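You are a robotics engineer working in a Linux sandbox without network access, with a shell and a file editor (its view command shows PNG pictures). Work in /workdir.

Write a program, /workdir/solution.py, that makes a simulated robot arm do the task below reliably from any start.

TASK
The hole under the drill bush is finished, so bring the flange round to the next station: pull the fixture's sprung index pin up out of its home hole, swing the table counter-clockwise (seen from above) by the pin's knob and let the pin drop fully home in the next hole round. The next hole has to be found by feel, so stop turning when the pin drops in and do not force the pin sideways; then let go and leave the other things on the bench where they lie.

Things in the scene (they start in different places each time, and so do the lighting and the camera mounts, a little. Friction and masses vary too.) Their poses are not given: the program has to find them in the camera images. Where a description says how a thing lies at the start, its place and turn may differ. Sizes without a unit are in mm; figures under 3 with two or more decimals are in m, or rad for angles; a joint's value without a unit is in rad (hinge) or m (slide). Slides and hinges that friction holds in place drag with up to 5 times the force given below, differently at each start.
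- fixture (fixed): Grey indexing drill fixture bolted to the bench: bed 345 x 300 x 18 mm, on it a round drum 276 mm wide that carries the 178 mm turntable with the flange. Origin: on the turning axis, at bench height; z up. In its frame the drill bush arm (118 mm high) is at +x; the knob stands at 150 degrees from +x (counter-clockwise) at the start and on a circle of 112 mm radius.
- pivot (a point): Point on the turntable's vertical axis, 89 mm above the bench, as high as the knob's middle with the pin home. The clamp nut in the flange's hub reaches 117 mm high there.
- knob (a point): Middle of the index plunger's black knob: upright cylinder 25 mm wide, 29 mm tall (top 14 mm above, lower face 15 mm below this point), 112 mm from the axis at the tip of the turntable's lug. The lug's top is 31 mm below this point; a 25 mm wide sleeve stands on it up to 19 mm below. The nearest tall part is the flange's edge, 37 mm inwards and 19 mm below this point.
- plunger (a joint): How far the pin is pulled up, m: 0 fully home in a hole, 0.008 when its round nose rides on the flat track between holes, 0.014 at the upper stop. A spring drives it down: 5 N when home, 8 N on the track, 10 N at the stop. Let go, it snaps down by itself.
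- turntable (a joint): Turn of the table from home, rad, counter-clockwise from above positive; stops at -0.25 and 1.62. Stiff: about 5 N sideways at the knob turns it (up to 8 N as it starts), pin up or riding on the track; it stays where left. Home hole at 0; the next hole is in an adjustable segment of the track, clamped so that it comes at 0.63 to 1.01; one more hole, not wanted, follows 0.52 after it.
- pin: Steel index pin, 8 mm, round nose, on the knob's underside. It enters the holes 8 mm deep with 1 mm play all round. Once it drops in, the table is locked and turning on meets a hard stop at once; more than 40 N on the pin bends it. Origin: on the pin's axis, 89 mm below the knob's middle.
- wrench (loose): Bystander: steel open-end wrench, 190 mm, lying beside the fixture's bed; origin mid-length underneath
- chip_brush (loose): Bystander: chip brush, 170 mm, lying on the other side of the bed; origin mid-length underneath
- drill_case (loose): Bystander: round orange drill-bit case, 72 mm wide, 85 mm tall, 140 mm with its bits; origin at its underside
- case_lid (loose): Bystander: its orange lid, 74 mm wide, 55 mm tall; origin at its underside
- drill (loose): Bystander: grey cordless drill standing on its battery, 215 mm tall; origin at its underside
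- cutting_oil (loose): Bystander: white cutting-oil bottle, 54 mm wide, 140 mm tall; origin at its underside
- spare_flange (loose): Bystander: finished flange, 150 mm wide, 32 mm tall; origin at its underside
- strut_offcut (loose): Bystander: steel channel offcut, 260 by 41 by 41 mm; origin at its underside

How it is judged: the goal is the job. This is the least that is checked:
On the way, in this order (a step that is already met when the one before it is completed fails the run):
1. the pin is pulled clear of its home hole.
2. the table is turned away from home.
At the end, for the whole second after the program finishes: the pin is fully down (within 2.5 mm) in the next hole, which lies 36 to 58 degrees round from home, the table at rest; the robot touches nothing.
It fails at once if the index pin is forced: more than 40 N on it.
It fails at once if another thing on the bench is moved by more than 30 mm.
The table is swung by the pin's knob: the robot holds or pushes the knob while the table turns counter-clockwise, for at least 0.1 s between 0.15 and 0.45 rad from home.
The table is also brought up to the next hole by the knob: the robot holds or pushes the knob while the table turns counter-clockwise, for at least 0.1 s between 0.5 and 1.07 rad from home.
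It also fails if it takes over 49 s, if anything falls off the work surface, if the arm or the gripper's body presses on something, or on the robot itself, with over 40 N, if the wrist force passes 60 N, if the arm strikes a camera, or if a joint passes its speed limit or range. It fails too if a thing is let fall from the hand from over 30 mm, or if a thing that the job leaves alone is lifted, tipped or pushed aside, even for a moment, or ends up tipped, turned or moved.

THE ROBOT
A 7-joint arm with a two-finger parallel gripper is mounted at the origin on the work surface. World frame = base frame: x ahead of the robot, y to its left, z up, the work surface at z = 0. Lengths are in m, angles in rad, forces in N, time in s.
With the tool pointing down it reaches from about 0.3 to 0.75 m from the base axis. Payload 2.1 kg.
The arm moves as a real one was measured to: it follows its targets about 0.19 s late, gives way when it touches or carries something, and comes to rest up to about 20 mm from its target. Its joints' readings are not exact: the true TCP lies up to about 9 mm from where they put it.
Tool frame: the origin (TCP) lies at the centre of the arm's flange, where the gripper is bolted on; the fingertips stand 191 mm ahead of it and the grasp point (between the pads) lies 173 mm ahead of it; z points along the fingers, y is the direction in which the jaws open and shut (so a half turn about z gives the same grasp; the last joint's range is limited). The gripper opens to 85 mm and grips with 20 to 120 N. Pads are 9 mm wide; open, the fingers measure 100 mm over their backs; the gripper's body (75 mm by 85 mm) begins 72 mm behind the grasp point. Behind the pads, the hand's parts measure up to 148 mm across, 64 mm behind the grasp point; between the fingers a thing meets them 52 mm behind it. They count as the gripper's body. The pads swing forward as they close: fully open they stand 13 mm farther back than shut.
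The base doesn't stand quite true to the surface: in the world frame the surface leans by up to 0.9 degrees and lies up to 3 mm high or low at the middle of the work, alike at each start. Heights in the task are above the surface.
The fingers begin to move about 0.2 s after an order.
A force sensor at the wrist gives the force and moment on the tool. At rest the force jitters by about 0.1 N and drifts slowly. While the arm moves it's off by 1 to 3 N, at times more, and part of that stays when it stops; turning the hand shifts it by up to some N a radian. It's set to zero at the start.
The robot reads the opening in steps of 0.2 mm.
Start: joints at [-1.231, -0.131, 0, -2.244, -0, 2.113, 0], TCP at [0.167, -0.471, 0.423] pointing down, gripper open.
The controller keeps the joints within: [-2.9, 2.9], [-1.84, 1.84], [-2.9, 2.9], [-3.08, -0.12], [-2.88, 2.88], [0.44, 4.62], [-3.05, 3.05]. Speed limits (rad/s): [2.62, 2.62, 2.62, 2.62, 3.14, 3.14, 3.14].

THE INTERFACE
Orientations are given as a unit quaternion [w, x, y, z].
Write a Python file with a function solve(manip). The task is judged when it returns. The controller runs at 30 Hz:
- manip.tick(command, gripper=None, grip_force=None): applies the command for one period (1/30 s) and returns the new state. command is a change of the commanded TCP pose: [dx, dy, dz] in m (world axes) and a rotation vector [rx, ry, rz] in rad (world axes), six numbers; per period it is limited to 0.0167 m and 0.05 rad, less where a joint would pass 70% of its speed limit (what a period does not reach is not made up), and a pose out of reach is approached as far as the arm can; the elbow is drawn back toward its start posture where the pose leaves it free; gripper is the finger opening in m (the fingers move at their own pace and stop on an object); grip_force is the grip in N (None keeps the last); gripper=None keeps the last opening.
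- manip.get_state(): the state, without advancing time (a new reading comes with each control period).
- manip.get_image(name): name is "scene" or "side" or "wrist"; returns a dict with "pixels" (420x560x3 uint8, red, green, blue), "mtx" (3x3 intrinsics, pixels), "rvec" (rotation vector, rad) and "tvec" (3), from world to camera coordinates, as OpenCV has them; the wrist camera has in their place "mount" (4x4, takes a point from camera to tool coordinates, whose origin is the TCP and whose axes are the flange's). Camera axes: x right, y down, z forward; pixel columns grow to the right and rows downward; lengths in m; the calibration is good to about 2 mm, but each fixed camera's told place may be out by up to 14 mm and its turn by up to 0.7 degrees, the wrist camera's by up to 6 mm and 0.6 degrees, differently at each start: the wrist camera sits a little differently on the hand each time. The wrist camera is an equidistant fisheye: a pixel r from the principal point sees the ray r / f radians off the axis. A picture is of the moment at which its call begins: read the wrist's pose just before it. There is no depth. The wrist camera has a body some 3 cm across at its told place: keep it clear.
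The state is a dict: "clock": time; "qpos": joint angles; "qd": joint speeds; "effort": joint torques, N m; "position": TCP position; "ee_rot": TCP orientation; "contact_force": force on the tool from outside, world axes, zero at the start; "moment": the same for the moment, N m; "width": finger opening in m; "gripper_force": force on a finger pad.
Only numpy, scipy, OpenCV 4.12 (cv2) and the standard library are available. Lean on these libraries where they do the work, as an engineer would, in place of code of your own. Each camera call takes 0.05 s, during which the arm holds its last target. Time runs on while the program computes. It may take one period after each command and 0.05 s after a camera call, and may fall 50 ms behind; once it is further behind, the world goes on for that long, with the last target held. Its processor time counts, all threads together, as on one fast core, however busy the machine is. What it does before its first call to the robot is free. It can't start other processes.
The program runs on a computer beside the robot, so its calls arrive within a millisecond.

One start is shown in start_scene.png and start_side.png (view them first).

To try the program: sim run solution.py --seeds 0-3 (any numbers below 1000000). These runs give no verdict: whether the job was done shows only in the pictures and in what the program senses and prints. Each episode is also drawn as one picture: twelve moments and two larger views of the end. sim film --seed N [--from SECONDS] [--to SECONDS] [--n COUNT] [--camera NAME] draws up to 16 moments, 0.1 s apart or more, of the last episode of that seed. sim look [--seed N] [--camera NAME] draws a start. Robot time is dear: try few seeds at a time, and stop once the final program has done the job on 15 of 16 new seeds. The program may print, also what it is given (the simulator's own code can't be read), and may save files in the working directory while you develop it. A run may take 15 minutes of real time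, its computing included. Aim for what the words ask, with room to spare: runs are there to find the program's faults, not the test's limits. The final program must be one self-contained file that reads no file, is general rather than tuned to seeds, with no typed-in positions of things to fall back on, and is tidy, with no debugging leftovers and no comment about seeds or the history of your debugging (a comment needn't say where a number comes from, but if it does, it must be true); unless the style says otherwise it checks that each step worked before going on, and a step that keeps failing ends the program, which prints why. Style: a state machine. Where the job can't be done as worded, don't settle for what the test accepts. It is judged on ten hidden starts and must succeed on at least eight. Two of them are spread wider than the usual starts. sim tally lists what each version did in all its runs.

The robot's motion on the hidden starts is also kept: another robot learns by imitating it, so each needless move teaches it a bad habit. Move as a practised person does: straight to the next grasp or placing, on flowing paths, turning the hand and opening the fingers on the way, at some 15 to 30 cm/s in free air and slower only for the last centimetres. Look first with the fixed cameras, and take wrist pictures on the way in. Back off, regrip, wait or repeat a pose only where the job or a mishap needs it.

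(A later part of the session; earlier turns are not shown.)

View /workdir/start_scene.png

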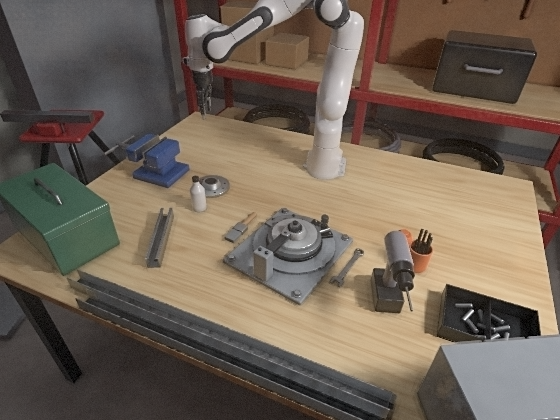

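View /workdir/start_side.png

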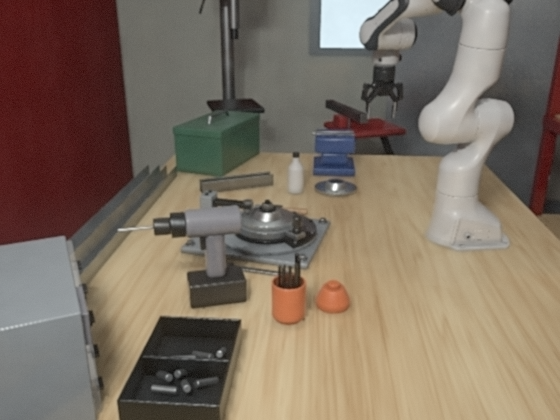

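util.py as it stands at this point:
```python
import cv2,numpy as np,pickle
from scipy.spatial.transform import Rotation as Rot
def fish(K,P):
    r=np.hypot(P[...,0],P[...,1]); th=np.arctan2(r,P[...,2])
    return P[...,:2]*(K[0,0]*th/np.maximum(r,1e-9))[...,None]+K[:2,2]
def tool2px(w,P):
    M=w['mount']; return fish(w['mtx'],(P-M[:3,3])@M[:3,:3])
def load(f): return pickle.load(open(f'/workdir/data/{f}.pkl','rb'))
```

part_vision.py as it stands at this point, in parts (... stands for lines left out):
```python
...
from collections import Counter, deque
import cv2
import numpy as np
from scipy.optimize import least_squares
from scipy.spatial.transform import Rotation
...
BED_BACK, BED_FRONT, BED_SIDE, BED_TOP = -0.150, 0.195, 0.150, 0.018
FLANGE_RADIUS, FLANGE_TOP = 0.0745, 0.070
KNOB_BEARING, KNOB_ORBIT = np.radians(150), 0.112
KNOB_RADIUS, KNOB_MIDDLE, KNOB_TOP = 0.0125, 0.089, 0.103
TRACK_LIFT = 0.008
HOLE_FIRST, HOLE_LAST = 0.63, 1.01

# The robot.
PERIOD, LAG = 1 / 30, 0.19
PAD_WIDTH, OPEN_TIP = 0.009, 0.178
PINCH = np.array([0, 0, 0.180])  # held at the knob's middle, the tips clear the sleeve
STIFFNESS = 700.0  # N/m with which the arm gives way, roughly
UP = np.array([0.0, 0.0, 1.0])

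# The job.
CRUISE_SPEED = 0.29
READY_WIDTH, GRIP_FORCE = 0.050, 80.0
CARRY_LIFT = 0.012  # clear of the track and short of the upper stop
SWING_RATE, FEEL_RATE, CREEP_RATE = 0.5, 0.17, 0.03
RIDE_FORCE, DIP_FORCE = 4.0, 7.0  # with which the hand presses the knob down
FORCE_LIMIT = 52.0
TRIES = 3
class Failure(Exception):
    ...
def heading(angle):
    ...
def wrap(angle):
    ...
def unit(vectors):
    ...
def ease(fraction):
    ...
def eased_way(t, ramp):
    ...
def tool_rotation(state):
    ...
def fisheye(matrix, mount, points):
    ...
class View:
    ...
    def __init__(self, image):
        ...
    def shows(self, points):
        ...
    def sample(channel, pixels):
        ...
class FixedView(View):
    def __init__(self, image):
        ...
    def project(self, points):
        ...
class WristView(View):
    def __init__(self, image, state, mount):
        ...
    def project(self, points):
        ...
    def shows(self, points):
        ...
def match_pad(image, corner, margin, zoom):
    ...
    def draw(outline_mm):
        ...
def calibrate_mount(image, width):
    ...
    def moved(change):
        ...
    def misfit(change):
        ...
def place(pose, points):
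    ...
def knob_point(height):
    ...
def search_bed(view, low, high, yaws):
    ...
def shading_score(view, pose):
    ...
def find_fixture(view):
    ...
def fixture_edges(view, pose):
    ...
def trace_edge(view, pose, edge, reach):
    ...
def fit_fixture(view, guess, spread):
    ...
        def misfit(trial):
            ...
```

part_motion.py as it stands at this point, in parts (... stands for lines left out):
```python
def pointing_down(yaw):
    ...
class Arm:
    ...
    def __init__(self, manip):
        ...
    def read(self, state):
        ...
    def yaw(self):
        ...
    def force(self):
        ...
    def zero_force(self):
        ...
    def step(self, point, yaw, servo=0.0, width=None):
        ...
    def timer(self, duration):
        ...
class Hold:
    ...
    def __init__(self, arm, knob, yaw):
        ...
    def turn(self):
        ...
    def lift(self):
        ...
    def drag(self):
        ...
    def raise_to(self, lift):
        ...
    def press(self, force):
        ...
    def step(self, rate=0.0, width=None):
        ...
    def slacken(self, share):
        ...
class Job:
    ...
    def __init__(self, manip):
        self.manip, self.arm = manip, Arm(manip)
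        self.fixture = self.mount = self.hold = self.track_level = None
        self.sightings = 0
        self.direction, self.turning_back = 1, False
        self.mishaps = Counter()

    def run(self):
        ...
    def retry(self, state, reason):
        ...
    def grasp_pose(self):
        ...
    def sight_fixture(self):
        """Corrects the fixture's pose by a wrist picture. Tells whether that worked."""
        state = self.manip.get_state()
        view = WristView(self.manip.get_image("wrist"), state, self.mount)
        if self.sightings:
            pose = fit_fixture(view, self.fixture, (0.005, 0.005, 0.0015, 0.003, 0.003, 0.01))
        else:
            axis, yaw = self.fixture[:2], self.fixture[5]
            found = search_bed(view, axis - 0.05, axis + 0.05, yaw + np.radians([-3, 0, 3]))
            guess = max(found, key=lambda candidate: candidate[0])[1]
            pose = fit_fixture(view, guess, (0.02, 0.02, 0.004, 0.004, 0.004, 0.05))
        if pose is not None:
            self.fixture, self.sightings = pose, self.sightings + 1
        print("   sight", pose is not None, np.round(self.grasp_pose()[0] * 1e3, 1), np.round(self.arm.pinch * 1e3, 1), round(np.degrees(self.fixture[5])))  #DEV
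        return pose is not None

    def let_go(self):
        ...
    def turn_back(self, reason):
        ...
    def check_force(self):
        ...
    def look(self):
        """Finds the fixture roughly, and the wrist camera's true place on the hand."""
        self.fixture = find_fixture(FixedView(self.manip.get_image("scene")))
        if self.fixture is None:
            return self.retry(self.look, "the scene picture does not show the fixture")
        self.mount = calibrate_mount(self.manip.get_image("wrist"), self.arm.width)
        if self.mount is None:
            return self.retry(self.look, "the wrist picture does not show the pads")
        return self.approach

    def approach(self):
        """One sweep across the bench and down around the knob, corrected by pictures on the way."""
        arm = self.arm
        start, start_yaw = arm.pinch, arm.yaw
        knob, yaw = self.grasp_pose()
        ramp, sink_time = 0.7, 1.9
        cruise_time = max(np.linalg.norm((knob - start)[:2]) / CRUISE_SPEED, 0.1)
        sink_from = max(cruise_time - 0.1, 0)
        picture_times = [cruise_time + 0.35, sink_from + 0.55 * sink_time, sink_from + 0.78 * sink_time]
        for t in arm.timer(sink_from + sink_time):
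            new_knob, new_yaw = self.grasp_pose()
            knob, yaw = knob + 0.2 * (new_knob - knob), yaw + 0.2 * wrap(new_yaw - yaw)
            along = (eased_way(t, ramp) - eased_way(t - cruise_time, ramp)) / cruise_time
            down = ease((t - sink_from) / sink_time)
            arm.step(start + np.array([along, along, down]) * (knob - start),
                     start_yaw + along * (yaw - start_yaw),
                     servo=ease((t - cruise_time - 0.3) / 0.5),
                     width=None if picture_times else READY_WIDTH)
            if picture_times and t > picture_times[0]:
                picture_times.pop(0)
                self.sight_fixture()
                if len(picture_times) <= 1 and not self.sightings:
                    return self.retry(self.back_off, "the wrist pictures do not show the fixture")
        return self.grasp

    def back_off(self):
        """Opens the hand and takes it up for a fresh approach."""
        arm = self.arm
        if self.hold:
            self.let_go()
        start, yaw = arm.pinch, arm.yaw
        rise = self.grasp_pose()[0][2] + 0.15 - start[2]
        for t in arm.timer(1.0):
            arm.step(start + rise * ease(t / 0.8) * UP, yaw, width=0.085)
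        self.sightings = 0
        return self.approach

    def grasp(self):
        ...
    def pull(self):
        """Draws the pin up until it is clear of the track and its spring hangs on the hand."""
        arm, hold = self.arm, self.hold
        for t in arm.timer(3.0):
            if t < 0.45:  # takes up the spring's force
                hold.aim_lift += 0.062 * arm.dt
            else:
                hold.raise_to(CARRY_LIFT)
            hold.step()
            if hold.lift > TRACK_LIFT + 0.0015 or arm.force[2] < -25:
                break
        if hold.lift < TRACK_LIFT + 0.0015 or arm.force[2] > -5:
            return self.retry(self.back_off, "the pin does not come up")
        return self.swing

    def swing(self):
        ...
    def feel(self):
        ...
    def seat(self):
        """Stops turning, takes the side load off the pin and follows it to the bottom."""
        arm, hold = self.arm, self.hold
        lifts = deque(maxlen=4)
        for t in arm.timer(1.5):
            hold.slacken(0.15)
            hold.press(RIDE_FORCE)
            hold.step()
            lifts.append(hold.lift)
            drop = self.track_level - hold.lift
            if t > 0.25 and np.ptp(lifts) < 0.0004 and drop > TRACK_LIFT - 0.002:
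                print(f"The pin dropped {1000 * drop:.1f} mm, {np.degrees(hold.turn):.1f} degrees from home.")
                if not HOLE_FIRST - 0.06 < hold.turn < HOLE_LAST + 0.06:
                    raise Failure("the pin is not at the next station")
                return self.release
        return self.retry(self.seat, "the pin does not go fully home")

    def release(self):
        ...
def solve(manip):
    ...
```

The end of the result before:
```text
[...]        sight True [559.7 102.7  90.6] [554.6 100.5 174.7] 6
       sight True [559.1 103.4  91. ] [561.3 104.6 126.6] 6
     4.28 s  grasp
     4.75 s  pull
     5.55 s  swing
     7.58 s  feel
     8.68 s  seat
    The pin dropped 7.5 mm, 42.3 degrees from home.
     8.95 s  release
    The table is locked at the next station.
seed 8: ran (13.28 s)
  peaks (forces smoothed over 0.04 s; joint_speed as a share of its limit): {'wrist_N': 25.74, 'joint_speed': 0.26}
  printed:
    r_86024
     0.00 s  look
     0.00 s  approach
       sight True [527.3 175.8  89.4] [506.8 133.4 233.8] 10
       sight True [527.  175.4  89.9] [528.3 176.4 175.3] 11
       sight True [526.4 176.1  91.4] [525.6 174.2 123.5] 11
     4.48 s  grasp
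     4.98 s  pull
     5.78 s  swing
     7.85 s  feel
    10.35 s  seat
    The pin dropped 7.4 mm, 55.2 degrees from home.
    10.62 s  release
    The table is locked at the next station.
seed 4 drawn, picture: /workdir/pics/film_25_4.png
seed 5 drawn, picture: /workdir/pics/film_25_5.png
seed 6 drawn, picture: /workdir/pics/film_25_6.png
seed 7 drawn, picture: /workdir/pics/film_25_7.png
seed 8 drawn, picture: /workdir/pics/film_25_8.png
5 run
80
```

```bash
cd /workdir; for f in 63680 81807 86024; do grep -B13 -A8 ' seat' data/r_$f.txt | cut -c1-80; echo; done; grep -v err data/r_96168.txt | awk 'NR%3==0 || !/^T/'; for f in 63680 81807 79630 96168 86024; do grep err data/r_$f.txt | tail -1; done
cat > tl.py <<'E'
from part_vision import *
from util import load
np.set_printoptions(precision=1,suppress=True,linewidth=200)
S=[load(f'start_{i}') for i in range(12)]
sc=dict(S[0]['scene'],rvec=np.mean([s['scene']['rvec'] for s in S],0),tvec=np.mean([s['scene']['tvec'] for s in S],0))
ims=[];ms=[]
for n in range(100,140):
    px=cv2.imread(f'looks/scene_{n}.png')[...,::-1].copy();v=FixedView(dict(sc,pixels=px));p=find_fixture(v)
    f=search_bed(v,(0.25, -0.45), (0.85, 0.45),p[5]+np.arange(4)*np.pi/2)
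    w=dict(S[0]['wrist'],pixels=cv2.imread(f'looks/wrist_{n}.png')[...,::-1].copy());M=calibrate_mount(w,.0854)
    corners = np.array([(-PAD_WIDTH / 2, side * .0427, OPEN_TIP) for side in (1, -1)])
    ms.append((M-w['mount'])[:3,3]*1e3)
    print(n,p[:2]*1e3,np.degrees(p[5]).round(),[(round(s,2),round(float(shading_score(v,q)),2)) for s,q in f],ms[-1],[round(float(match_pad(w,c,18,5).max()),2) for c in corners])
    im=px[...,::-1].copy()
    for e in fixture_edges(v,p):
        for u in v.project(place(p,e[0]))[::2]: cv2.circle(im,tuple(u.round().astype(int)),0,(0,255,0),-1)
    c=v.project(p[:3]).astype(int);ims.append(cv2.resize(im[c[1]-75:c[1]+65,c[0]-85:c[0]+85],None,fx=1.4,fy=1.4))
print(np.mean(ms,0),np.std(ms,0))
cv2.imwrite('m.png',np.vstack([np.hstack(ims[i:i+8]) for i in range(0,40,8)]))
E
python3 tl.py
```

View /workdir/m.png

```text
T 9.12 aim 1.178 turn 0.744 aimz 0.5 z 6.5 r 113.5 Fr 4.1 drag 15.8 Fz 8.2 w 21.
T 9.15 aim 1.183 turn 0.749 aimz 0.5 z 6.6 r 113.4 Fr 4.0 drag 15.7 Fz 8.5 w 21.
T 9.18 aim 1.189 turn 0.754 aimz 0.6 z 6.6 r 113.4 Fr 4.2 drag 15.8 Fz 8.4 w 21.
T 9.22 aim 1.195 turn 0.759 aimz 0.6 z 6.5 r 113.4 Fr 4.4 drag 16.2 Fz 8.5 w 21.
T 9.25 aim 1.200 turn 0.764 aimz 0.7 z 6.6 r 113.4 Fr 4.4 drag 16.2 Fz 8.2 w 21.
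T 9.28 aim 1.206 turn 0.769 aimz 0.7 z 6.6 r 113.4 Fr 4.1 drag 16.0 Fz 8.0 w 21.
T 9.32 aim 1.212 turn 0.774 aimz 0.7 z 6.6 r 113.4 Fr 4.2 drag 16.3 Fz 7.9 w 21.
T 9.35 aim 1.217 turn 0.779 aimz 0.7 z 6.6 r 113.4 Fr 4.3 drag 16.1 Fz 7.7 w 21.
T 9.38 aim 1.223 turn 0.789 aimz 0.7 z 6.1 r 113.7 Fr 2.2 drag 15.9 Fz 6.2 w 21.
T 9.42 aim 1.229 turn 0.803 aimz 0.7 z 5.6 r 113.8 Fr -0.8 drag 15.7 Fz 1.6 w 21
T 9.45 aim 1.233 turn 0.815 aimz -0.0 z 4.9 r 113.9 Fr -3.5 drag 15.3 Fz -1.7 w 
T 9.48 aim 1.237 turn 0.828 aimz -1.3 z 3.9 r 113.9 Fr -4.8 drag 15.2 Fz -4.8 w 
T 9.52 aim 1.240 turn 0.838 aimz -3.0 z 2.5 r 113.9 Fr -5.3 drag 14.6 Fz -4.8 w 
 9.52 s  seat
T 9.55 aim 1.180 turn 0.846 aimz -4.2 z 0.8 r 113.9 Fr -5.9 drag 14.7 Fz -5.6 w 
T 9.58 aim 1.129 turn 0.852 aimz -5.6 z -0.9 r 113.8 Fr -4.1 drag 14.3 Fz 2.8 w 
T 9.62 aim 1.088 turn 0.858 aimz -5.7 z -0.7 r 113.7 Fr -2.2 drag 13.7 Fz 3.5 w 
T 9.65 aim 1.053 turn 0.860 aimz -5.8 z -0.9 r 113.8 Fr -0.8 drag 13.1 Fz 6.0 w 
T 9.68 aim 1.024 turn 0.857 aimz -5.8 z -0.8 r 113.8 Fr -1.2 drag 11.5 Fz 0.8 w 
T 9.72 aim 0.999 turn 0.857 aimz -6.3 z -0.8 r 113.8 Fr -1.6 drag 10.3 Fz 3.5 w 
T 9.75 aim 0.978 turn 0.856 aimz -6.3 z -0.9 r 113.8 Fr -1.5 drag 8.1 Fz 4.0 w 2
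T 9.78 aim 0.960 turn 0.855 aimz -6.3 z -0.9 r 113.8 Fr -1.4 drag 6.9 Fz 3.9 w 2

T 7.45 aim 0.939 turn 0.541 aimz 3.9 z 7.2 r 113.2 Fr 6.6 drag 15.8 Fz 7.3 w 22.
T 7.48 aim 0.945 turn 0.548 aimz 3.9 z 7.2 r 113.2 Fr 6.1 drag 15.8 Fz 6.8 w 22.
T 7.52 aim 0.951 turn 0.555 aimz 3.9 z 7.2 r 113.2 Fr 5.1 drag 15.8 Fz 5.3 w 22.
T 7.55 aim 0.957 turn 0.563 aimz 3.9 z 7.2 r 113.3 Fr 4.3 drag 15.7 Fz 4.0 w 22.
T 7.58 aim 0.962 turn 0.571 aimz 3.9 z 7.2 r 113.4 Fr 3.4 drag 15.3 Fz 2.6 w 22.
T 7.62 aim 0.968 turn 0.578 aimz 3.6 z 7.2 r 113.5 Fr 2.4 drag 14.6 Fz 1.3 w 22.
T 7.65 aim 0.974 turn 0.585 aimz 3.3 z 7.1 r 113.5 Fr 0.9 drag 13.4 Fz -1.9 w 22
T 7.68 aim 0.980 turn 0.596 aimz 2.4 z 6.5 r 113.6 Fr 0.8 drag 13.3 Fz -0.7 w 22
T 7.72 aim 0.985 turn 0.606 aimz 1.8 z 5.8 r 113.6 Fr 0.6 drag 13.3 Fz 0.2 w 22.
T 7.75 aim 0.990 turn 0.614 aimz 0.8 z 5.3 r 113.6 Fr 1.6 drag 14.1 Fz 3.0 w 22.
T 7.78 aim 0.993 turn 0.623 aimz 0.2 z 4.9 r 113.6 Fr 0.3 drag 13.5 Fz -0.8 w 22
T 7.82 aim 0.996 turn 0.632 aimz -0.9 z 3.9 r 113.7 Fr -0.4 drag 13.1 Fz -3.8 w 
T 7.85 aim 0.999 turn 0.640 aimz -2.4 z 2.3 r 113.7 Fr -1.8 drag 12.5 Fz -6.5 w 
 7.85 s  seat
T 7.88 aim 0.945 turn 0.647 aimz -4.0 z 0.5 r 113.7 Fr -2.0 drag 12.4 Fz -5.9 w 
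T 7.92 aim 0.900 turn 0.654 aimz -5.4 z -0.6 r 113.3 Fr 1.9 drag 12.6 Fz 5.7 w 2
T 7.95 aim 0.863 turn 0.659 aimz -5.4 z -0.3 r 113.6 Fr 3.2 drag 12.6 Fz 9.3 w 2
T 7.98 aim 0.833 turn 0.661 aimz -5.2 z -0.4 r 113.7 Fr 4.7 drag 12.5 Fz 11.7 w 
T 8.02 aim 0.807 turn 0.661 aimz -4.6 z -0.4 r 113.6 Fr 1.9 drag 11.2 Fz 3.2 w 2
T 8.05 aim 0.785 turn 0.661 aimz -4.8 z -0.4 r 113.6 Fr 1.9 drag 10.1 Fz 2.7 w 2
T 8.08 aim 0.766 turn 0.659 aimz -4.9 z -0.4 r 113.6 Fr 2.3 drag 8.3 Fz 2.8 w 22
T 8.12 aim 0.750 turn 0.659 aimz -5.1 z -0.4 r 113.6 Fr 2.6 drag 7.0 Fz 3.1 w 22

T 9.95 aim 1.296 turn 0.852 aimz -0.1 z 6.9 r 114.1 Fr -0.7 drag 19.0 Fz 6.8 w 2
T 9.98 aim 1.302 turn 0.858 aimz -0.1 z 6.9 r 114.2 Fr -0.6 drag 18.8 Fz 6.7 w 2
T 10.02 aim 1.308 turn 0.864 aimz -0.1 z 6.9 r 114.2 Fr -0.5 drag 19.0 Fz 6.9 w 
T 10.05 aim 1.313 turn 0.869 aimz -0.1 z 6.9 r 114.2 Fr -0.4 drag 19.2 Fz 6.7 w 
T 10.08 aim 1.319 turn 0.875 aimz -0.1 z 6.9 r 114.2 Fr -0.3 drag 19.4 Fz 6.9 w 
T 10.12 aim 1.325 turn 0.880 aimz -0.1 z 6.9 r 114.2 Fr -0.3 drag 19.4 Fz 6.8 w 
T 10.15 aim 1.330 turn 0.885 aimz -0.1 z 6.9 r 114.2 Fr -0.2 drag 19.2 Fz 6.9 w 
T 10.18 aim 1.336 turn 0.891 aimz -0.1 z 6.9 r 114.3 Fr -0.7 drag 17.9 Fz 2.9 w 
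T 10.22 aim 1.342 turn 0.901 aimz -0.2 z 6.3 r 114.5 Fr -1.8 drag 17.8 Fz 2.6 w 
T 10.25 aim 1.347 turn 0.912 aimz -0.4 z 5.6 r 114.4 Fr -2.6 drag 17.2 Fz 3.2 w 
T 10.28 aim 1.352 turn 0.922 aimz -1.0 z 4.6 r 114.4 Fr -2.8 drag 18.2 Fz 7.6 w 
T 10.32 aim 1.355 turn 0.934 aimz -1.0 z 3.7 r 114.5 Fr -4.0 drag 17.6 Fz 3.5 w 
T 10.35 aim 1.358 turn 0.941 aimz -1.5 z 2.0 r 114.6 Fr -5.5 drag 17.0 Fz -1.2 w
10.35 s  seat
T 10.38 aim 1.296 turn 0.946 aimz -2.2 z -0.2 r 114.5 Fr -6.8 drag 16.2 Fz -5.6 
T 10.42 aim 1.243 turn 0.955 aimz -3.6 z -0.2 r 114.2 Fr -4.0 drag 15.2 Fz -4.7 
T 10.45 aim 1.200 turn 0.963 aimz -4.8 z -0.4 r 114.7 Fr -3.5 drag 14.6 Fz -4.4 
T 10.48 aim 1.165 turn 0.967 aimz -6.0 z -0.5 r 114.4 Fr -1.4 drag 14.4 Fz -2.2 
T 10.52 aim 1.135 turn 0.966 aimz -6.9 z -0.5 r 114.4 Fr -1.9 drag 14.2 Fz 0.5 w
T 10.55 aim 1.110 turn 0.965 aimz -7.4 z -0.5 r 114.5 Fr 0.1 drag 14.0 Fz 4.0 w 
T 10.58 aim 1.088 turn 0.964 aimz -7.4 z -0.5 r 114.4 Fr 0.4 drag 12.8 Fz 5.9 w 
T 10.62 aim 1.069 turn 0.964 aimz -7.4 z -0.6 r 114.5 Fr 0.7 drag 11.5 Fz 7.0 w 

 0.00 s  look
 0.00 s  approach
   sight True [559.7 102.8  90.8] [502.   71.6 234.1] 6
   sight True [559.7 102.7  90.6] [554.6 100.5 174.7] 6
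   sight True [559.1 103.4  91. ] [561.3 104.6 126.6] 6
 4.28 s  grasp
 4.75 s  pull
T 4.82 aim 0.000 turn 0.000 aimz 4.1 z -0.0 r 112.0 Fr 2.4 drag -0.9 Fz 3.2 w 21.9 [-9. -3.  4.]
T 4.92 aim 0.000 turn -0.001 aimz 10.3 z 0.1 r 112.0 Fr 1.4 drag -0.8 Fz 1.1 w 21.9 [-10.  -3.   3.]
T 5.02 aim 0.000 turn -0.001 aimz 16.5 z 0.2 r 112.0 Fr 0.2 drag -0.2 Fz -2.4 w 21.9 [-10.  -3.   1.]
T 5.12 aim 0.000 turn -0.001 aimz 22.7 z 0.3 r 112.0 Fr -0.7 drag 0.4 Fz -5.7 w 21.9 [-10.  -3.  -2.]
T 5.22 aim 0.000 turn -0.002 aimz 28.0 z 1.3 r 111.8 Fr 0.5 drag -1.1 Fz -6.7 w 21.9 [-10.  -4.  -4.]
T 5.32 aim 0.000 turn -0.001 aimz 31.0 z 3.5 r 111.9 Fr 0.8 drag -1.4 Fz -7.6 w 21.9 [-10.  -4.  -7.]
T 5.42 aim 0.000 turn -0.001 aimz 33.3 z 6.5 r 111.9 Fr 0.2 drag -1.2 Fz -8.8 w 21.9 [-11.  -5.  -8.]
T 5.52 aim 0.000 turn -0.001 aimz 34.6 z 9.0 r 111.9 Fr 0.1 drag -0.5 Fz -9.2 w 21.9 [-12.  -6.  -9.]
 5.55 s  swing
T 5.58 aim 0.004 turn -0.001 aimz 35.2 z 10.1 r 111.9 Fr 0.1 drag -0.4 Fz -9.6 w 21.9 [-12.  -7.  -9.]
T 5.68 aim 0.032 turn -0.000 aimz 35.7 z 10.9 r 111.9 Fr -0.3 drag -0.7 Fz -10.1 w 21.9 [-12.  -7.  -3.]
T 5.78 aim 0.073 turn 0.000 aimz 36.0 z 11.3 r 111.8 Fr 0.4 drag 0.3 Fz -10.1 w 21.9 [-10.  -6.  13.]
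T 5.88 aim 0.119 turn 0.001 aimz 36.1 z 11.6 r 111.8 Fr 1.3 drag 2.2 Fz -10.0 w 21.9 [-5. -5. 21.]
T 5.98 aim 0.168 turn 0.009 aimz 36.2 z 11.7 r 111.9 Fr 1.8 drag 3.2 Fz -10.3 w 21.9 [-3. -4. 19.]
T 6.08 aim 0.217 turn 0.027 aimz 36.3 z 12.0 r 111.9 Fr 1.4 drag 5.0 Fz -10.5 w 21.9 [-1. -3. 13.]
T 6.18 aim 0.267 turn 0.048 aimz 36.2 z 12.5 r 112.0 Fr 1.4 drag 6.4 Fz -10.7 w 21.9 [ 0. -2.  9.]
T 6.28 aim 0.317 turn 0.075 aimz 36.0 z 13.0 r 112.1 Fr 1.7 drag 7.7 Fz -10.4 w 21.9 [ 1. -2.  4.]
T 6.38 aim 0.367 turn 0.104 aimz 31.8 z 13.4 r 112.2 Fr 1.1 drag 8.4 Fz -10.5 w 21.9 [ 2. -1.  2.]
T 6.48 aim 0.417 turn 0.137 aimz 25.6 z 13.2 r 112.4 Fr 0.6 drag 9.6 Fz -10.1 w 21.9 [ 2.  1. -2.]
T 6.58 aim 0.467 turn 0.172 aimz 19.6 z 11.3 r 112.5 Fr 0.5 drag 10.3 Fz -9.8 w 21.9 [ 2.  3. -3.]
T 6.68 aim 0.517 turn 0.209 aimz 14.0 z 8.5 r 112.7 Fr -0.5 drag 10.8 Fz -8.4 w 21.9 [ 2.  2. -4.]
T 6.78 aim 0.567 turn 0.233 aimz 9.8 z 7.4 r 112.7 Fr 2.9 drag 11.1 Fz -1.1 w 21.9 [ 4. -0.  6.]
T 6.88 aim 0.617 turn 0.260 aimz 7.7 z 7.4 r 112.7 Fr 3.5 drag 11.6 Fz 0.8 w 21.9 [4. 0. 7.]
T 6.98 aim 0.667 turn 0.290 aimz 6.5 z 7.4 r 112.8 Fr 4.2 drag 12.4 Fz 1.9 w 21.9 [4. 0. 3.]
T 7.08 aim 0.717 turn 0.320 aimz 5.9 z 7.4 r 112.9 Fr 5.1 drag 13.8 Fz 3.3 w 21.9 [4. 1. 4.]
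T 7.18 aim 0.767 turn 0.352 aimz 5.6 z 7.3 r 113.0 Fr 5.3 drag 14.0 Fz 3.7 w 21.9 [5. 1. 2.]
T 7.28 aim 0.817 turn 0.386 aimz 5.6 z 7.2 r 113.1 Fr 5.4 drag 14.9 Fz 4.3 w 21.9 [6. 2. 0.]
T 7.38 aim 0.867 turn 0.420 aimz 5.6 z 7.2 r 113.1 Fr 6.1 drag 16.5 Fz 5.4 w 21.9 [7. 3. 0.]
T 7.48 aim 0.909 turn 0.453 aimz 5.6 z 7.2 r 113.2 Fr 7.4 drag 16.6 Fz 5.3 w 21.9 [8. 3. 1.]
T 7.58 aim 0.937 turn 0.489 aimz 5.6 z 7.3 r 113.3 Fr 7.4 drag 17.5 Fz 5.8 w 21.9 [ 8.  3. -8.]
 7.58 s  feel
T 7.65 aim 0.952 turn 0.507 aimz 5.6 z 7.2 r 113.4 Fr 7.0 drag 18.6 Fz 5.7 w 21.9 [  8.   4. -10.]
T 7.75 aim 0.971 turn 0.527 aimz 5.6 z 7.2 r 113.4 Fr 7.3 drag 18.1 Fz 5.6 w 21.9 [ 8.  3. -9.]
T 7.85 aim 0.989 turn 0.554 aimz 5.3 z 7.1 r 113.7 Fr 3.7 drag 18.0 Fz 1.8 w 21.9 [  8.   4. -14.]
T 7.95 aim 1.007 turn 0.572 aimz 4.7 z 7.1 r 113.8 Fr 3.2 drag 18.1 Fz 3.8 w 21.9 [ 7.  4. -9.]
T 8.05 aim 1.024 turn 0.592 aimz 4.5 z 7.1 r 113.9 Fr 2.3 drag 17.7 Fz 2.9 w 21.9 [ 7.  3. -9.]
T 8.15 aim 1.041 turn 0.611 aimz 3.8 z 7.1 r 114.0 Fr 1.7 drag 17.5 Fz 1.4 w 21.9 [ 7.  2. -9.]
T 8.25 aim 1.058 turn 0.630 aimz 2.5 z 7.1 r 114.1 Fr 0.9 drag 17.0 Fz 0.6 w 21.9 [ 6.  2. -9.]
T 8.35 aim 1.075 turn 0.648 aimz 1.2 z 7.1 r 114.1 Fr 0.7 drag 16.7 Fz 1.1 w 21.9 [ 6.  1. -8.]
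T 8.45 aim 1.092 turn 0.666 aimz 0.1 z 7.0 r 114.1 Fr 1.3 drag 17.5 Fz 2.4 w 21.9 [ 6.  1. -7.]
T 8.55 aim 1.109 turn 0.689 aimz -0.9 z 5.9 r 114.3 Fr -0.3 drag 16.0 Fz -2.8 w 21.9 [  6.   0. -12.]
T 8.65 aim 1.120 turn 0.713 aimz -5.7 z 3.7 r 114.3 Fr -0.6 drag 15.4 Fz -4.4 w 21.9 [  6.   1. -14.]
 8.68 s  seat
T 8.72 aim 1.062 turn 0.726 aimz -8.6 z -0.3 r 114.3 Fr -1.9 drag 15.5 Fz -5.6 w 21.9 [  6.   2. -13.]
T 8.82 aim 0.936 turn 0.742 aimz -11.6 z -0.6 r 114.2 Fr 4.8 drag 14.5 Fz 5.6 w 21.9 [  6.   3. -16.]
T 8.92 aim 0.861 turn 0.739 aimz -11.5 z -0.6 r 114.1 Fr 5.2 drag 10.6 Fz 6.4 w 21.9 [ 6.  3. -8.]
 8.95 s  release
T 9.10 aim 0.760 turn 0.736 aimz -2.9 z -0.6 r 114.1 Fr 6.5 drag 5.6 Fz 8.2 w 21.9 [ 4.  3. -0.]
T 9.20 aim 0.744 turn 0.734 aimz -0.1 z -0.5 r 114.0 Fr 6.4 drag 2.4 Fz 5.0 w 21.9 [2. 2. 4.]
T 9.30 aim 0.744 turn 0.731 aimz 6.9 z -1.0 r 114.0 Fr 1.8 drag 0.4 Fz -0.6 w 35.3 [2. 2. 7.]
T 9.40 aim 0.744 turn 0.732 aimz 19.7 z -0.6 r 113.7 Fr 1.8 drag 0.2 Fz -0.4 w 49.4 [2. 1. 4.]
T 9.50 aim 0.744 turn 0.740 aimz 35.7 z 2.9 r 112.3 Fr 2.3 drag 0.1 Fz -1.2 w 50.0 [ 1. -6. -4.]
T 9.60 aim 0.744 turn 0.750 aimz 52.7 z 12.0 r 109.7 Fr 1.6 drag 1.0 Fz -1.1 w 50.0 [ -0. -16. -14.]
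T 9.70 aim 0.744 turn 0.756 aimz 68.5 z 26.8 r 108.2 Fr 1.8 drag 0.8 Fz -0.9 w 50.0 [ -2. -20. -19.]
T 9.80 aim 0.744 turn 0.759 aimz 81.1 z 45.1 r 107.3 Fr 1.8 drag 0.1 Fz -1.2 w 50.0 [ -5. -23. -21.]
T 9.90 aim 0.744 turn 0.761 aimz 88.4 z 63.3 r 107.0 Fr 1.2 drag 0.3 Fz -0.2 w 50.0 [ -8. -27. -23.]
T 10.00 aim 0.744 turn 0.761 aimz 89.4 z 77.9 r 107.2 Fr 1.4 drag -0.4 Fz 0.4 w 50.0 [-10. -30. -22.]
T 10.10 aim 0.744 turn 0.759 aimz 89.4 z 86.3 r 107.8 Fr 2.0 drag 0.5 Fz 0.4 w 50.0 [-11. -33. -21.]
The table is locked at the next station.
   err [-1.8  0.7 -2.7]
   err [-0.3  0.7 -3.5]
   err [-0.1  0.9 -3. ]
   err [-1.2  0.7 -2.7]
   err [-0.8 -0.1 -2.8]
100 [685. 100.] -4.0 [(0.65, 0.71), (0.47, -0.45), (0.65, -0.23), (0.47, 0.18)] [-4.  -0.7  1.1] [0.91, 0.87]
101 [600. -80.] 4.0 [(0.7, 0.81), (0.43, -0.44), (0.7, -0.03), (0.43, -0.11)] [-3.   0.3  3. ] [0.9, 0.85]
102 [520. -55.] -28.0 [(0.72, 0.61), (0.45, -0.26), (0.71, -0.29), (0.45, -0.19)] [ 2.3 -0.8 -3.1] [0.92, 0.89]
103 [ 565. -135.] 32.0 [(0.69, 0.8), (0.46, 0.06), (0.69, -0.07), (0.45, -0.17)] [-2.8  2.4  1.1] [0.88, 0.9]
104 [595. 120.] -8.0 [(0.68, 1.07), (0.4, -0.42), (0.68, -0.2), (0.4, -0.28)] [-3.2 -1.8  1. ] [0.92, 0.8]
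105 [630.  30.] -16.0 [(0.67, 0.56), (0.43, -0.25), (0.68, -0.23), (0.43, -0.14)] [0.9 4.9 2.2] [0.86, 0.92]
106 [650. -80.] 4.0 [(0.67, 0.8), (0.45, -0.29), (0.68, -0.24), (0.45, -0.23)] [0.3 0.4 3. ] [0.91, 0.87]
107 [640.  -5.] 0.0 [(0.78, 0.69), (0.52, -0.29), (0.74, -0.16), (0.48, -0.17)] [-0.1  1.2 -1. ] [0.86, 0.92]
108 [655. -65.] 0.0 [(0.79, 0.74), (0.49, -0.43), (0.78, -0.12), (0.47, -0.14)] [-4.1 -0.8 -2.6] [0.86, 0.77]
109 [560.  20.] 0.0 [(0.74, 0.76), (0.52, -0.46), (0.72, -0.17), (0.51, -0.21)] [1.4 5.2 2.4] [0.88, 0.91]
110 [660.  75.] -12.0 [(0.73, 0.87), (0.45, -0.21), (0.74, -0.14), (0.45, -0.27)] [-3.4 -0.3  3.1] [0.89, 0.79]
111 [585.  50.] -4.0 [(0.73, 0.71), (0.43, -0.57), (0.73, -0.15), (0.43, -0.22)] [-2.2  1.   1.7] [0.92, 0.89]
112 [565.  95.] -24.0 [(0.7, 0.6), (0.42, -0.33), (0.7, -0.21), (0.42, 0.03)] [0.6 3.2 2.2] [0.91, 0.95]
113 [605.  15.] 12.0 [(0.68, 0.75), (0.5, -0.14), (0.68, -0.06), (0.5, 0.05)] [4.9 0.5 1.4] [0.97, 0.93]
114 [560. -10.] 8.0 [(0.73, 0.46), (0.47, -0.12), (0.73, -0.01), (0.48, 0.13)] [-2.  -0.2 -1.6] [0.92, 0.84]
115 [655. -35.] 20.0 [(0.68, 0.72), (0.43, -0.11), (0.68, -0.05), (0.43, -0.11)] [ 2.5 -0.5 -4.2] [0.93, 0.86]
116 [550.  45.] 0.0 [(0.72, 0.72), (0.46, -0.31), (0.71, -0.12), (0.45, -0.1)] [ 5.1 -3.1  1.2] [0.96, 0.85]
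117 [635. -85.] 0.0 [(0.7, 0.44), (0.47, -0.39), (0.7, -0.19), (0.46, -0.1)] [ 2.1  0.1 -3.9] [0.96, 0.9]
118 [625.  95.] 8.0 [(0.73, 0.64), (0.41, -0.22), (0.73, -0.07), (0.41, 0.05)] [ 0.5 -2.2 -1.2] [0.94, 0.87]
119 [635.  65.] -36.0 [(0.73, 0.97), (0.43, -0.3), (0.73, -0.28), (0.43, 0.27)] [-6.   1.3  4.2] [0.86, 0.84]
120 [630. -80.] -12.0 [(0.71, 0.89), (0.42, -0.38), (0.71, -0.18), (0.42, -0.11)] [ 0.8 -3.2 -1.3] [0.94, 0.83]
121 [665. -60.] -12.0 [(0.65, 0.77), (0.43, -0.5), (0.65, -0.2), (0.43, -0.05)] [3.1 3.4 3.1] [0.93, 0.97]
122 [620. -45.] -32.0 [(0.73, 0.82), (0.46, -0.36), (0.73, -0.22), (0.46, -0.29)] [-1.8  0.7 -2.3] [0.9, 0.85]
123 [615.   0.] -20.0 [(0.7, 0.71), (0.45, -0.42), (0.7, -0.25), (0.45, -0.27)] [-1.  -0.6  3.5] [0.92, 0.83]
124 [595.  -5.] 8.0 [(0.71, 0.81), (0.48, -0.14), (0.71, -0.1), (0.48, -0.12)] [-3.6  0.3 -0.8] [0.9, 0.8]
125 [580. -60.] 0.0 [(0.72, 0.63), (0.49, -0.34), (0.71, -0.08), (0.47, -0.03)] [0.1 1.8 1.9] [0.9, 0.91]
126 [520.  85.] 8.0 [(0.7, 0.64), (0.42, -0.32), (0.71, -0.02), (0.43, -0.07)] [-1. -2.  1.] [0.85, 0.83]
127 [570.  50.] 24.0 [(0.66, 0.57), (0.48, -0.23), (0.66, -0.03), (0.48, -0.07)] [-1.6 -1.6 -0.5] [0.91, 0.81]
128 [560.  90.] 12.0 [(0.74, 0.83), (0.48, -0.47), (0.74, -0.04), (0.48, -0.12)] [4.1 3.1 1.6] [0.91, 0.95]
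129 [660. -20.] 8.0 [(0.74, 0.76), (0.42, -0.27), (0.74, -0.13), (0.42, -0.14)] [-2.8 -2.4 -0.9] [0.95, 0.89]
130 [ 540. -115.] 4.0 [(0.65, 0.47), (0.43, -0.11), (0.64, -0.07), (0.43, -0.06)] [-3.2  4.8  0.4] [0.83, 0.91]
131 [590.  35.] -32.0 [(0.71, 0.62), (0.48, -0.34), (0.71, -0.32), (0.49, -0.18)] [ 2.3 -2.3 -0.8] [0.96, 0.88]
132 [615.  25.] 0.0 [(0.78, 0.8), (0.5, -0.35), (0.75, -0.11), (0.47, -0.18)] [0.1 2.  2.9] [0.91, 0.89]
133 [610.  65.] 0.0 [(0.81, 0.58), (0.51, -0.46), (0.78, -0.16), (0.48, -0.21)] [ 3.4 -0.2  2.9] [0.96, 0.96]
134 [590. -95.] 16.0 [(0.7, 0.82), (0.42, -0.48), (0.7, -0.01), (0.42, -0.04)] [ 2.9 -4.2 -2.2] [0.97, 0.87]
135 [ 640. -135.] 0.0 [(0.76, 0.5), (0.5, -0.49), (0.73, -0.14), (0.47, -0.17)] [-1.4 -1.9 -4. ] [0.94, 0.85]
136 [565. -80.] 0.0 [(0.72, 0.59), (0.49, -0.58), (0.69, -0.06), (0.45, -0.08)] [ 1.4 -4.8 -1.5] [0.98, 0.93]
137 [575. -45.] 20.0 [(0.69, 0.75), (0.47, -0.37), (0.69, -0.09), (0.47, -0.12)] [5.6 2.  1.2] [0.93, 0.89]
138 [645. 105.] 12.0 [(0.76, 0.79), (0.45, -0.29), (0.76, -0.2), (0.45, -0.1)] [ 2.  -7.1  1.2] [0.94, 0.92]
139 [565. -45.] -20.0 [(0.75, 0.69), (0.44, -0.54), (0.74, -0.18), (0.43, -0.12)] [-3.6 -1.8  1.1] [0.95, 0.8]
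[-0.1 -0.1  0.4] [2.9 2.6 2.2]
```

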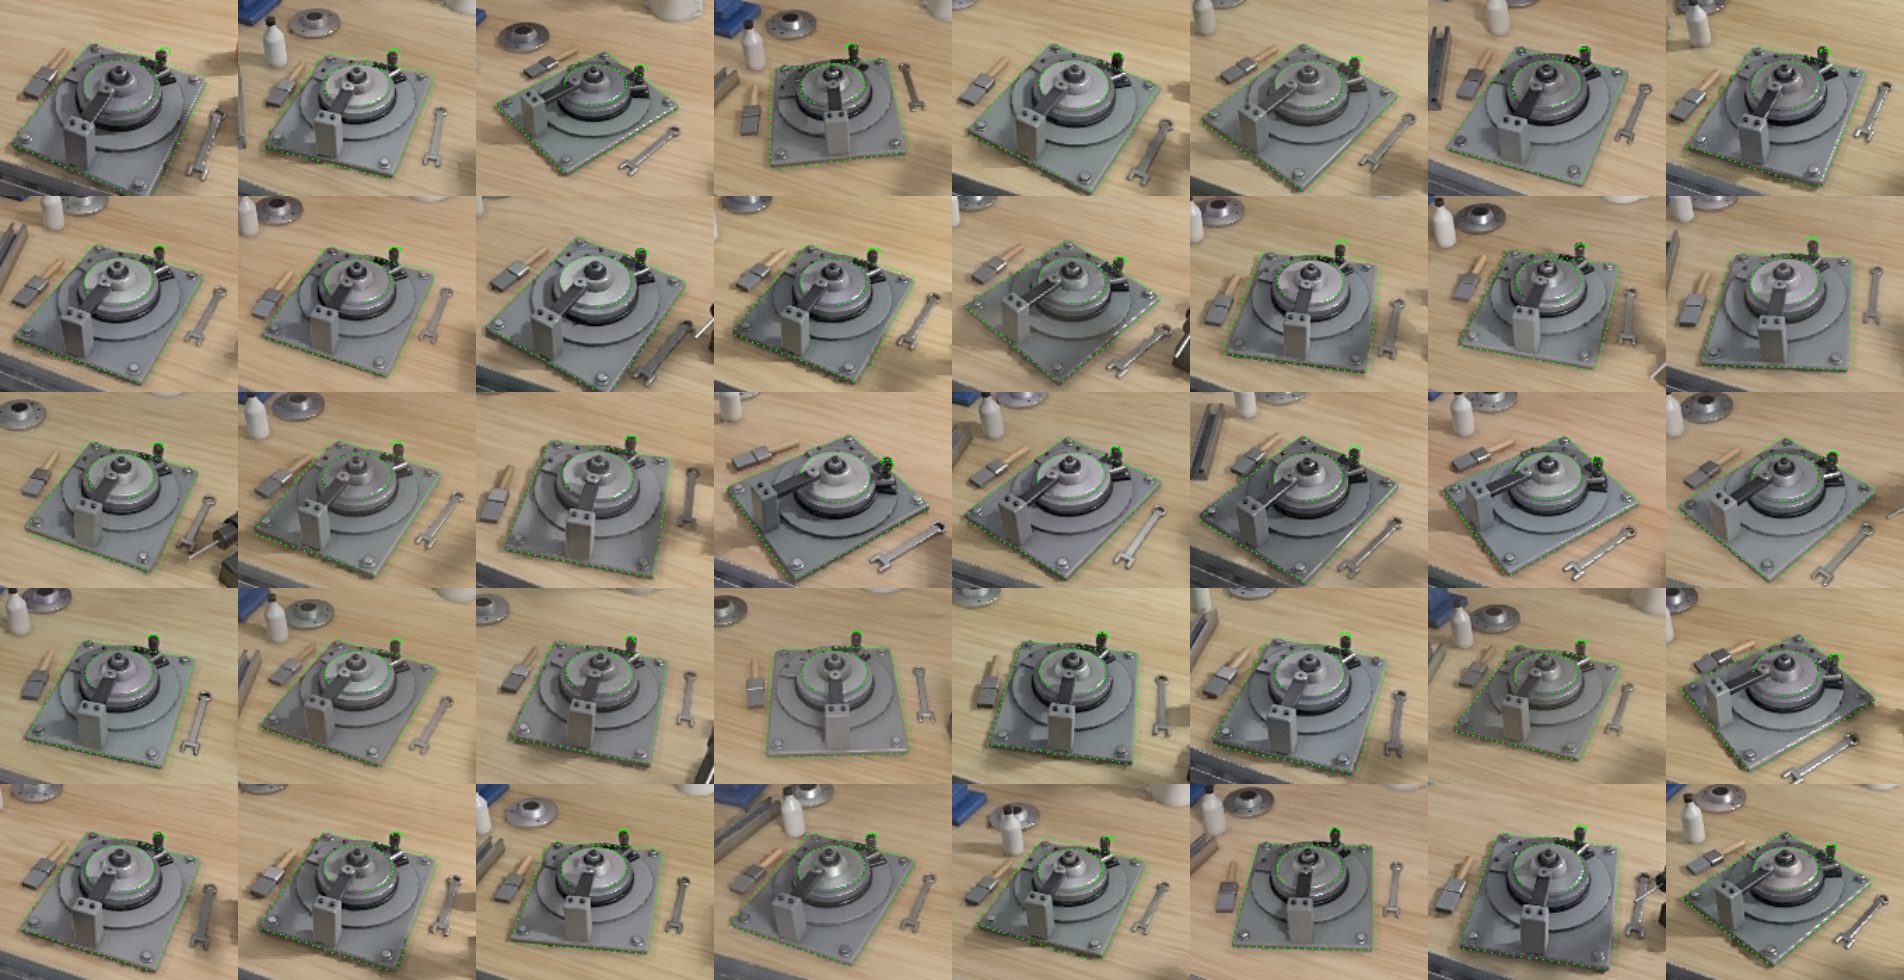

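```bash
cd /workdir; python3 - <<'E'
from part_vision import *
from util import load
np.set_printoptions(precision=1,suppress=True,linewidth=200)
for n in (63680,81807,79630,96168,86024):
    L=load(f'r_{n}')['log'];k0=next(i for i,(s,c,g) in enumerate(L) if s['width']<.036)-1
    F=np.array([s['contact_force']-L[k0][0]['contact_force'] for s,c,g in L]);N=np.linalg.norm(F,axis=1)
    k=N.argmax();print(n,'%.2f'%L[k][0]['clock'],F[k],N[k-3:k+4],'grasp',F[k0:k0+8,2])
E
python3 - <<'E'
s=open('/workdir/part_vision.py').read()
s=s.replace("PINCH = np.array([0, 0, 0.180])","PINCH = np.array([0, 0, 0.182])")
open('/workdir/part_vision.py','w').write(s)
s=open('/workdir/part_motion.py').read()
s=s.replace("        self.sightings = 0\n        self.direction","        self.sighted = False\n        self.direction")
s=s.replace('''        """Corrects the fixture's pose by a wrist picture. Tells whether that worked."""''','''        """Corrects the fixture's pose by a wrist picture; searches widely unless just sighted."""''')
s=s.replace("        if self.sightings:\n","        if self.sighted:\n")
s=s.replace('''        if pose is not None:
            self.fixture, self.sightings = pose, self.sightings + 1
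''','''        self.sighted = pose is not None
        if self.sighted:
            self.fixture = pose
''')
s=s.replace("        return pose is not None\n","")
s=s.replace('''            if picture_times and t > picture_times[0]:
                picture_times.pop(0)
                self.sight_fixture()
                if len(picture_times) <= 1 and not self.sightings:
                    return self.retry(self.back_off, "the wrist pictures do not show the fixture")
''','''            if arm.force[2] > 15:
                return self.retry(self.back_off, "the hand meets something on the way down")
            if picture_times and t > picture_times[0]:
                picture_times.pop(0)
                self.sight_fixture()
                misses = 0 if self.sighted else misses + 1
                if misses > 1:
                    return self.retry(self.back_off, "the wrist pictures do not show the fixture")
''')
s=s.replace('''        for t in arm.timer(sink_from + sink_time):
''','''        self.sighted, misses = False, 0
        for t in arm.timer(sink_from + sink_time):
''')
s=s.replace("        self.sightings = 0\n        return self.approach","        return self.approach")
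s=s.replace('''        for t in arm.timer(1.5):
            hold.slacken(0.15)
            hold.press(RIDE_FORCE)
''','''        for t in arm.timer(3.0):
            hold.slacken(0.2)
            hold.press(RIDE_FORCE if t < 0.6 else DIP_FORCE)
''')
s=s.replace('''        return self.retry(self.seat, "the pin does not go fully home")''','''        raise Failure("the pin does not go fully home")''')
open('/workdir/part_motion.py','w').write(s)
E
cat > part_fault.py <<'E'

_gp=Job.grasp_pose
def gp(self):
    k,y=_gp(self)
    if not self.mishaps: k=k-0.02*heading(y)
    return k,y
Job.grasp_pose=gp
_press=Hold.press
def press(self,f):
    if self.turn<0.88 and not hasattr(self,'past'): self.raise_to(0.011)
    else: self.past=1;_press(self,f)
Hold.press=press
E
cat part_vision.py part_motion.py part_fault.py part_dev.py > fault.py; sim run fault.py --seeds 3 | grep -v err; awk '/swing/{p=1} p&&(NR%6==0 || !/^T/)' data/r_46668.txt | cut -c1-84
```

```text
63680 9.58 [ 0.  13.9 19.6] [17.2 16.7 16.4 24.  13.1 13.2 10. ] grasp [ 0.   0.   0.3  7.4 -5.2  1.1  5.2  2.6]
81807 7.92 [-12.2  11.7  28.2] [14.6 14.  13.5 32.9 13.2 12.4 10.3] grasp [ 0.   0.2  0.4 10.6  0.7  2.   3.6  3.3]
79630 10.18 [-20.6   5.2  27.2] [14.  12.3 11.9 34.6 13.5 13.  12.1] grasp [ 0.   0.1  0.4 12.8 -1.   4.   3.6  3.2]
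96168 7.62 [-8.3 18.1  5.8] [19.7 19.5 20.3 20.7 20.5 20.7 20.2] grasp [ 0.  -0.   0.1 10.7 -3.2  2.9  3.9  3.1]
86024 9.48 [-10.9  17.8  10. ] [21.2 21.2 22.  23.2 21.3 21.9 20.8] grasp [ 0.   0.1  0.5 10.9 -0.4  3.5  4.4  3. ]
seed 3: ran (23.37 s)
  peaks (forces smoothed over 0.04 s; joint_speed as a share of its limit): {'wrist_N': 24.83, 'joint_speed': 0.2}
  printed:
    r_46668
     0.00 s  look
     0.00 s  approach
       sight True [488.5  44.4  90.1] [458.1  10.3 231.3] -12
       sight True [489.7  45.9  90.9] [488.8  44.7 175.3] -12
       sight True [489.3  47.4  91.7] [488.   45.5 123.5] -12
     4.02 s  grasp
    Trying again: the jaws do not shut on the knob.
     4.65 s  back_off
     6.85 s  approach
       sight True [504.7  30.8  91. ] [500.4  33.3 233.1] -12
       sight True [504.2  32.3  90.8] [504.1  28.3 176.3] -12
       sight True [504.1  33.9  91.7] [504.3  31.8 126. ] -12
     8.77 s  grasp
     9.27 s  pull
    10.07 s  swing
    12.27 s  feel
    Trying again: the pin does not find the hole.
    16.50 s  feel
    20.43 s  seat
    The pin dropped 7.2 mm, 37.6 degrees from home.
    20.70 s  release
    The table is locked at the next station.
seed 3 drawn, picture: /workdir/pics/film_26_3.png
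1 run
10.07 s  swing
T 10.10 aim 0.004 turn 0.000 aimz 35.5 z 10.3 r 111.9 Fr -0.4 drag 1.3 Fz -9.8 w 21.
T 10.30 aim 0.073 turn 0.002 aimz 36.1 z 11.6 r 111.8 Fr -0.3 drag 1.6 Fz -10.1 w 21
T 10.50 aim 0.168 turn 0.035 aimz 36.2 z 11.8 r 111.8 Fr 2.6 drag 1.8 Fz -10.2 w 21.
T 10.70 aim 0.267 turn 0.091 aimz 36.1 z 12.6 r 111.9 Fr 1.9 drag 3.9 Fz -10.8 w 21.
T 10.90 aim 0.367 turn 0.160 aimz 34.9 z 13.7 r 112.1 Fr 1.7 drag 5.5 Fz -11.0 w 21.
T 11.10 aim 0.467 turn 0.238 aimz 33.3 z 13.6 r 112.4 Fr 0.9 drag 6.6 Fz -11.0 w 21.
T 11.30 aim 0.567 turn 0.321 aimz 31.8 z 12.9 r 112.7 Fr 1.2 drag 7.1 Fz -10.8 w 21.
T 11.50 aim 0.637 turn 0.407 aimz 30.9 z 12.1 r 113.0 Fr 1.1 drag 8.2 Fz -10.4 w 21.
T 11.70 aim 0.677 turn 0.459 aimz 30.3 z 11.8 r 113.2 Fr 0.5 drag 8.1 Fz -10.2 w 21.
T 11.90 aim 0.712 turn 0.501 aimz 30.0 z 11.1 r 113.3 Fr 0.4 drag 8.2 Fz -10.3 w 21.
T 12.10 aim 0.747 turn 0.541 aimz 30.0 z 10.6 r 113.4 Fr 1.1 drag 7.5 Fz -9.9 w 21.6
12.27 s  feel
T 12.47 aim 0.809 turn 0.609 aimz 30.8 z 10.1 r 113.6 Fr 1.8 drag 7.4 Fz -9.7 w 21.6
T 12.67 aim 0.843 turn 0.644 aimz 31.4 z 10.0 r 113.7 Fr 2.0 drag 7.4 Fz -9.5 w 21.6
T 12.87 aim 0.877 turn 0.679 aimz 32.0 z 9.9 r 113.8 Fr 2.5 drag 7.2 Fz -9.7 w 21.6 
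T 13.07 aim 0.911 turn 0.713 aimz 32.7 z 10.0 r 113.9 Fr 2.1 drag 7.4 Fz -9.7 w 21.6
T 13.27 aim 0.945 turn 0.747 aimz 33.2 z 10.3 r 114.1 Fr 2.0 drag 7.0 Fz -10.0 w 21.
T 13.47 aim 0.979 turn 0.780 aimz 33.5 z 10.8 r 114.3 Fr 0.1 drag 6.9 Fz -9.8 w 21.6
T 13.67 aim 1.013 turn 0.812 aimz 33.5 z 11.4 r 114.5 Fr -0.5 drag 6.7 Fz -10.6 w 21
T 13.87 aim 1.047 turn 0.844 aimz 33.1 z 11.8 r 114.6 Fr -0.5 drag 6.6 Fz -10.2 w 21
T 14.07 aim 1.081 turn 0.875 aimz 32.5 z 12.4 r 114.7 Fr -0.2 drag 7.2 Fz -10.3 w 21
T 14.27 aim 1.115 turn 0.906 aimz 21.9 z 12.9 r 114.9 Fr -1.4 drag 6.7 Fz -11.0 w 21
T 14.47 aim 1.149 turn 0.937 aimz 9.7 z 8.9 r 114.9 Fr -1.1 drag 7.0 Fz -8.9 w 21.6 
T 14.67 aim 1.170 turn 0.957 aimz 1.8 z 6.9 r 114.9 Fr 2.5 drag 8.9 Fz 1.2 w 21.6 [7
T 14.87 aim 1.179 turn 0.963 aimz -1.9 z 6.7 r 114.9 Fr 3.8 drag 10.2 Fz 4.5 w 21.6 
T 15.07 aim 1.186 turn 0.969 aimz -3.4 z 6.7 r 114.9 Fr 4.2 drag 10.8 Fz 6.0 w 21.6 
T 15.27 aim 1.192 turn 0.973 aimz -3.8 z 6.6 r 115.0 Fr 4.2 drag 10.7 Fz 6.8 w 21.6 
T 15.47 aim 1.198 turn 0.978 aimz -3.8 z 6.6 r 115.0 Fr 3.8 drag 11.2 Fz 6.9 w 21.6 
T 15.67 aim 1.204 turn 0.982 aimz -3.9 z 6.6 r 115.0 Fr 3.3 drag 11.5 Fz 7.0 w 21.6 
T 15.87 aim 1.210 turn 0.988 aimz -3.9 z 6.6 r 115.0 Fr 3.2 drag 11.2 Fz 6.9 w 21.6 
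T 16.07 aim 1.216 turn 0.999 aimz -4.2 z 6.3 r 115.1 Fr 3.3 drag 10.2 Fz 6.2 w 21.6 
T 16.27 aim 1.222 turn 1.007 aimz -4.3 z 6.5 r 115.1 Fr 3.3 drag 10.5 Fz 8.4 w 21.6 
T 16.47 aim 1.228 turn 1.016 aimz -4.3 z 6.5 r 115.2 Fr 3.2 drag 10.4 Fz 7.3 w 21.6 
16.50 s  feel
T 16.60 aim 1.209 turn 1.017 aimz -4.3 z 6.5 r 115.2 Fr 2.8 drag 10.7 Fz 7.2 w 21.6 
T 16.80 aim 1.128 turn 1.017 aimz -4.3 z 6.6 r 115.1 Fr 3.3 drag 9.4 Fz 6.7 w 21.6 [
T 17.00 aim 1.031 turn 1.015 aimz -4.6 z 6.5 r 115.0 Fr 5.6 drag 5.2 Fz 7.8 w 21.6 [
T 17.20 aim 0.932 turn 1.012 aimz -4.6 z 6.4 r 114.9 Fr 8.1 drag 1.0 Fz 11.0 w 21.6 
T 17.40 aim 0.832 turn 1.009 aimz -4.5 z 6.4 r 114.9 Fr 8.8 drag -4.1 Fz 10.6 w 21.6
T 17.60 aim 0.732 turn 0.999 aimz -4.5 z 6.2 r 114.8 Fr 9.0 drag -8.2 Fz 10.2 w 21.6
T 17.80 aim 0.687 turn 0.979 aimz -4.5 z 6.4 r 114.7 Fr 8.2 drag -11.7 Fz 9.9 w 21.6
T 18.00 aim 0.674 turn 0.970 aimz -4.5 z 6.4 r 114.8 Fr 7.4 drag -12.6 Fz 9.4 w 21.6
T 18.20 aim 0.654 turn 0.968 aimz -3.5 z 6.4 r 114.7 Fr 7.4 drag -13.3 Fz 9.3 w 21.6
T 18.40 aim 0.623 turn 0.962 aimz -2.5 z 6.5 r 114.6 Fr 7.9 drag -13.3 Fz 9.2 w 21.6
T 18.60 aim 0.589 turn 0.945 aimz -2.1 z 6.5 r 114.5 Fr 7.3 drag -14.4 Fz 8.3 w 21.6
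T 18.80 aim 0.555 turn 0.926 aimz -1.9 z 6.5 r 114.5 Fr 7.5 drag -15.3 Fz 7.9 w 21.6
T 19.00 aim 0.521 turn 0.905 aimz -1.6 z 6.5 r 114.5 Fr 8.0 drag -16.2 Fz 8.7 w 21.6
T 19.20 aim 0.487 turn 0.882 aimz -1.2 z 6.5 r 114.3 Fr 7.9 drag -17.1 Fz 8.2 w 21.6
T 19.40 aim 0.453 turn 0.855 aimz -1.3 z 6.0 r 114.2 Fr 8.2 drag -18.0 Fz 8.5 w 21.6
T 19.60 aim 0.419 turn 0.836 aimz -0.3 z 6.5 r 114.1 Fr 8.5 drag -18.4 Fz 9.1 w 21.6
T 19.80 aim 0.385 turn 0.807 aimz 0.8 z 6.6 r 114.1 Fr 8.4 drag -18.9 Fz 9.4 w 21.6 
T 20.00 aim 0.351 turn 0.778 aimz 2.0 z 6.7 r 113.9 Fr 9.6 drag -18.5 Fz 9.7 w 21.6 
T 20.20 aim 0.317 turn 0.747 aimz 2.9 z 6.7 r 113.7 Fr 9.2 drag -19.0 Fz 8.7 w 21.6 
T 20.40 aim 0.287 turn 0.685 aimz -1.0 z 4.3 r 114.0 Fr -0.9 drag -17.1 Fz -5.8 w 21
20.43 s  seat
T 20.57 aim 0.506 turn 0.651 aimz -7.9 z -0.6 r 113.7 Fr 3.0 drag -15.4 Fz 2.4 w 21.
20.70 s  release
T 20.95 aim 0.652 turn 0.657 aimz -0.1 z -0.6 r 113.8 Fr 2.6 drag -1.9 Fz 4.6 w 21.6
T 21.15 aim 0.652 turn 0.657 aimz 19.7 z -1.0 r 113.7 Fr 1.2 drag -0.2 Fz -0.0 w 49.
T 21.35 aim 0.652 turn 0.657 aimz 52.6 z 10.7 r 109.1 Fr 1.3 drag 0.2 Fz -1.5 w 50.0
T 21.55 aim 0.652 turn 0.657 aimz 81.1 z 43.3 r 106.0 Fr 0.9 drag 0.8 Fz -0.2 w 50.0
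T 21.75 aim 0.652 turn 0.657 aimz 89.4 z 76.0 r 105.6 Fr 1.0 drag -0.2 Fz 1.6 w 50.0
The table is locked at the next station.
```

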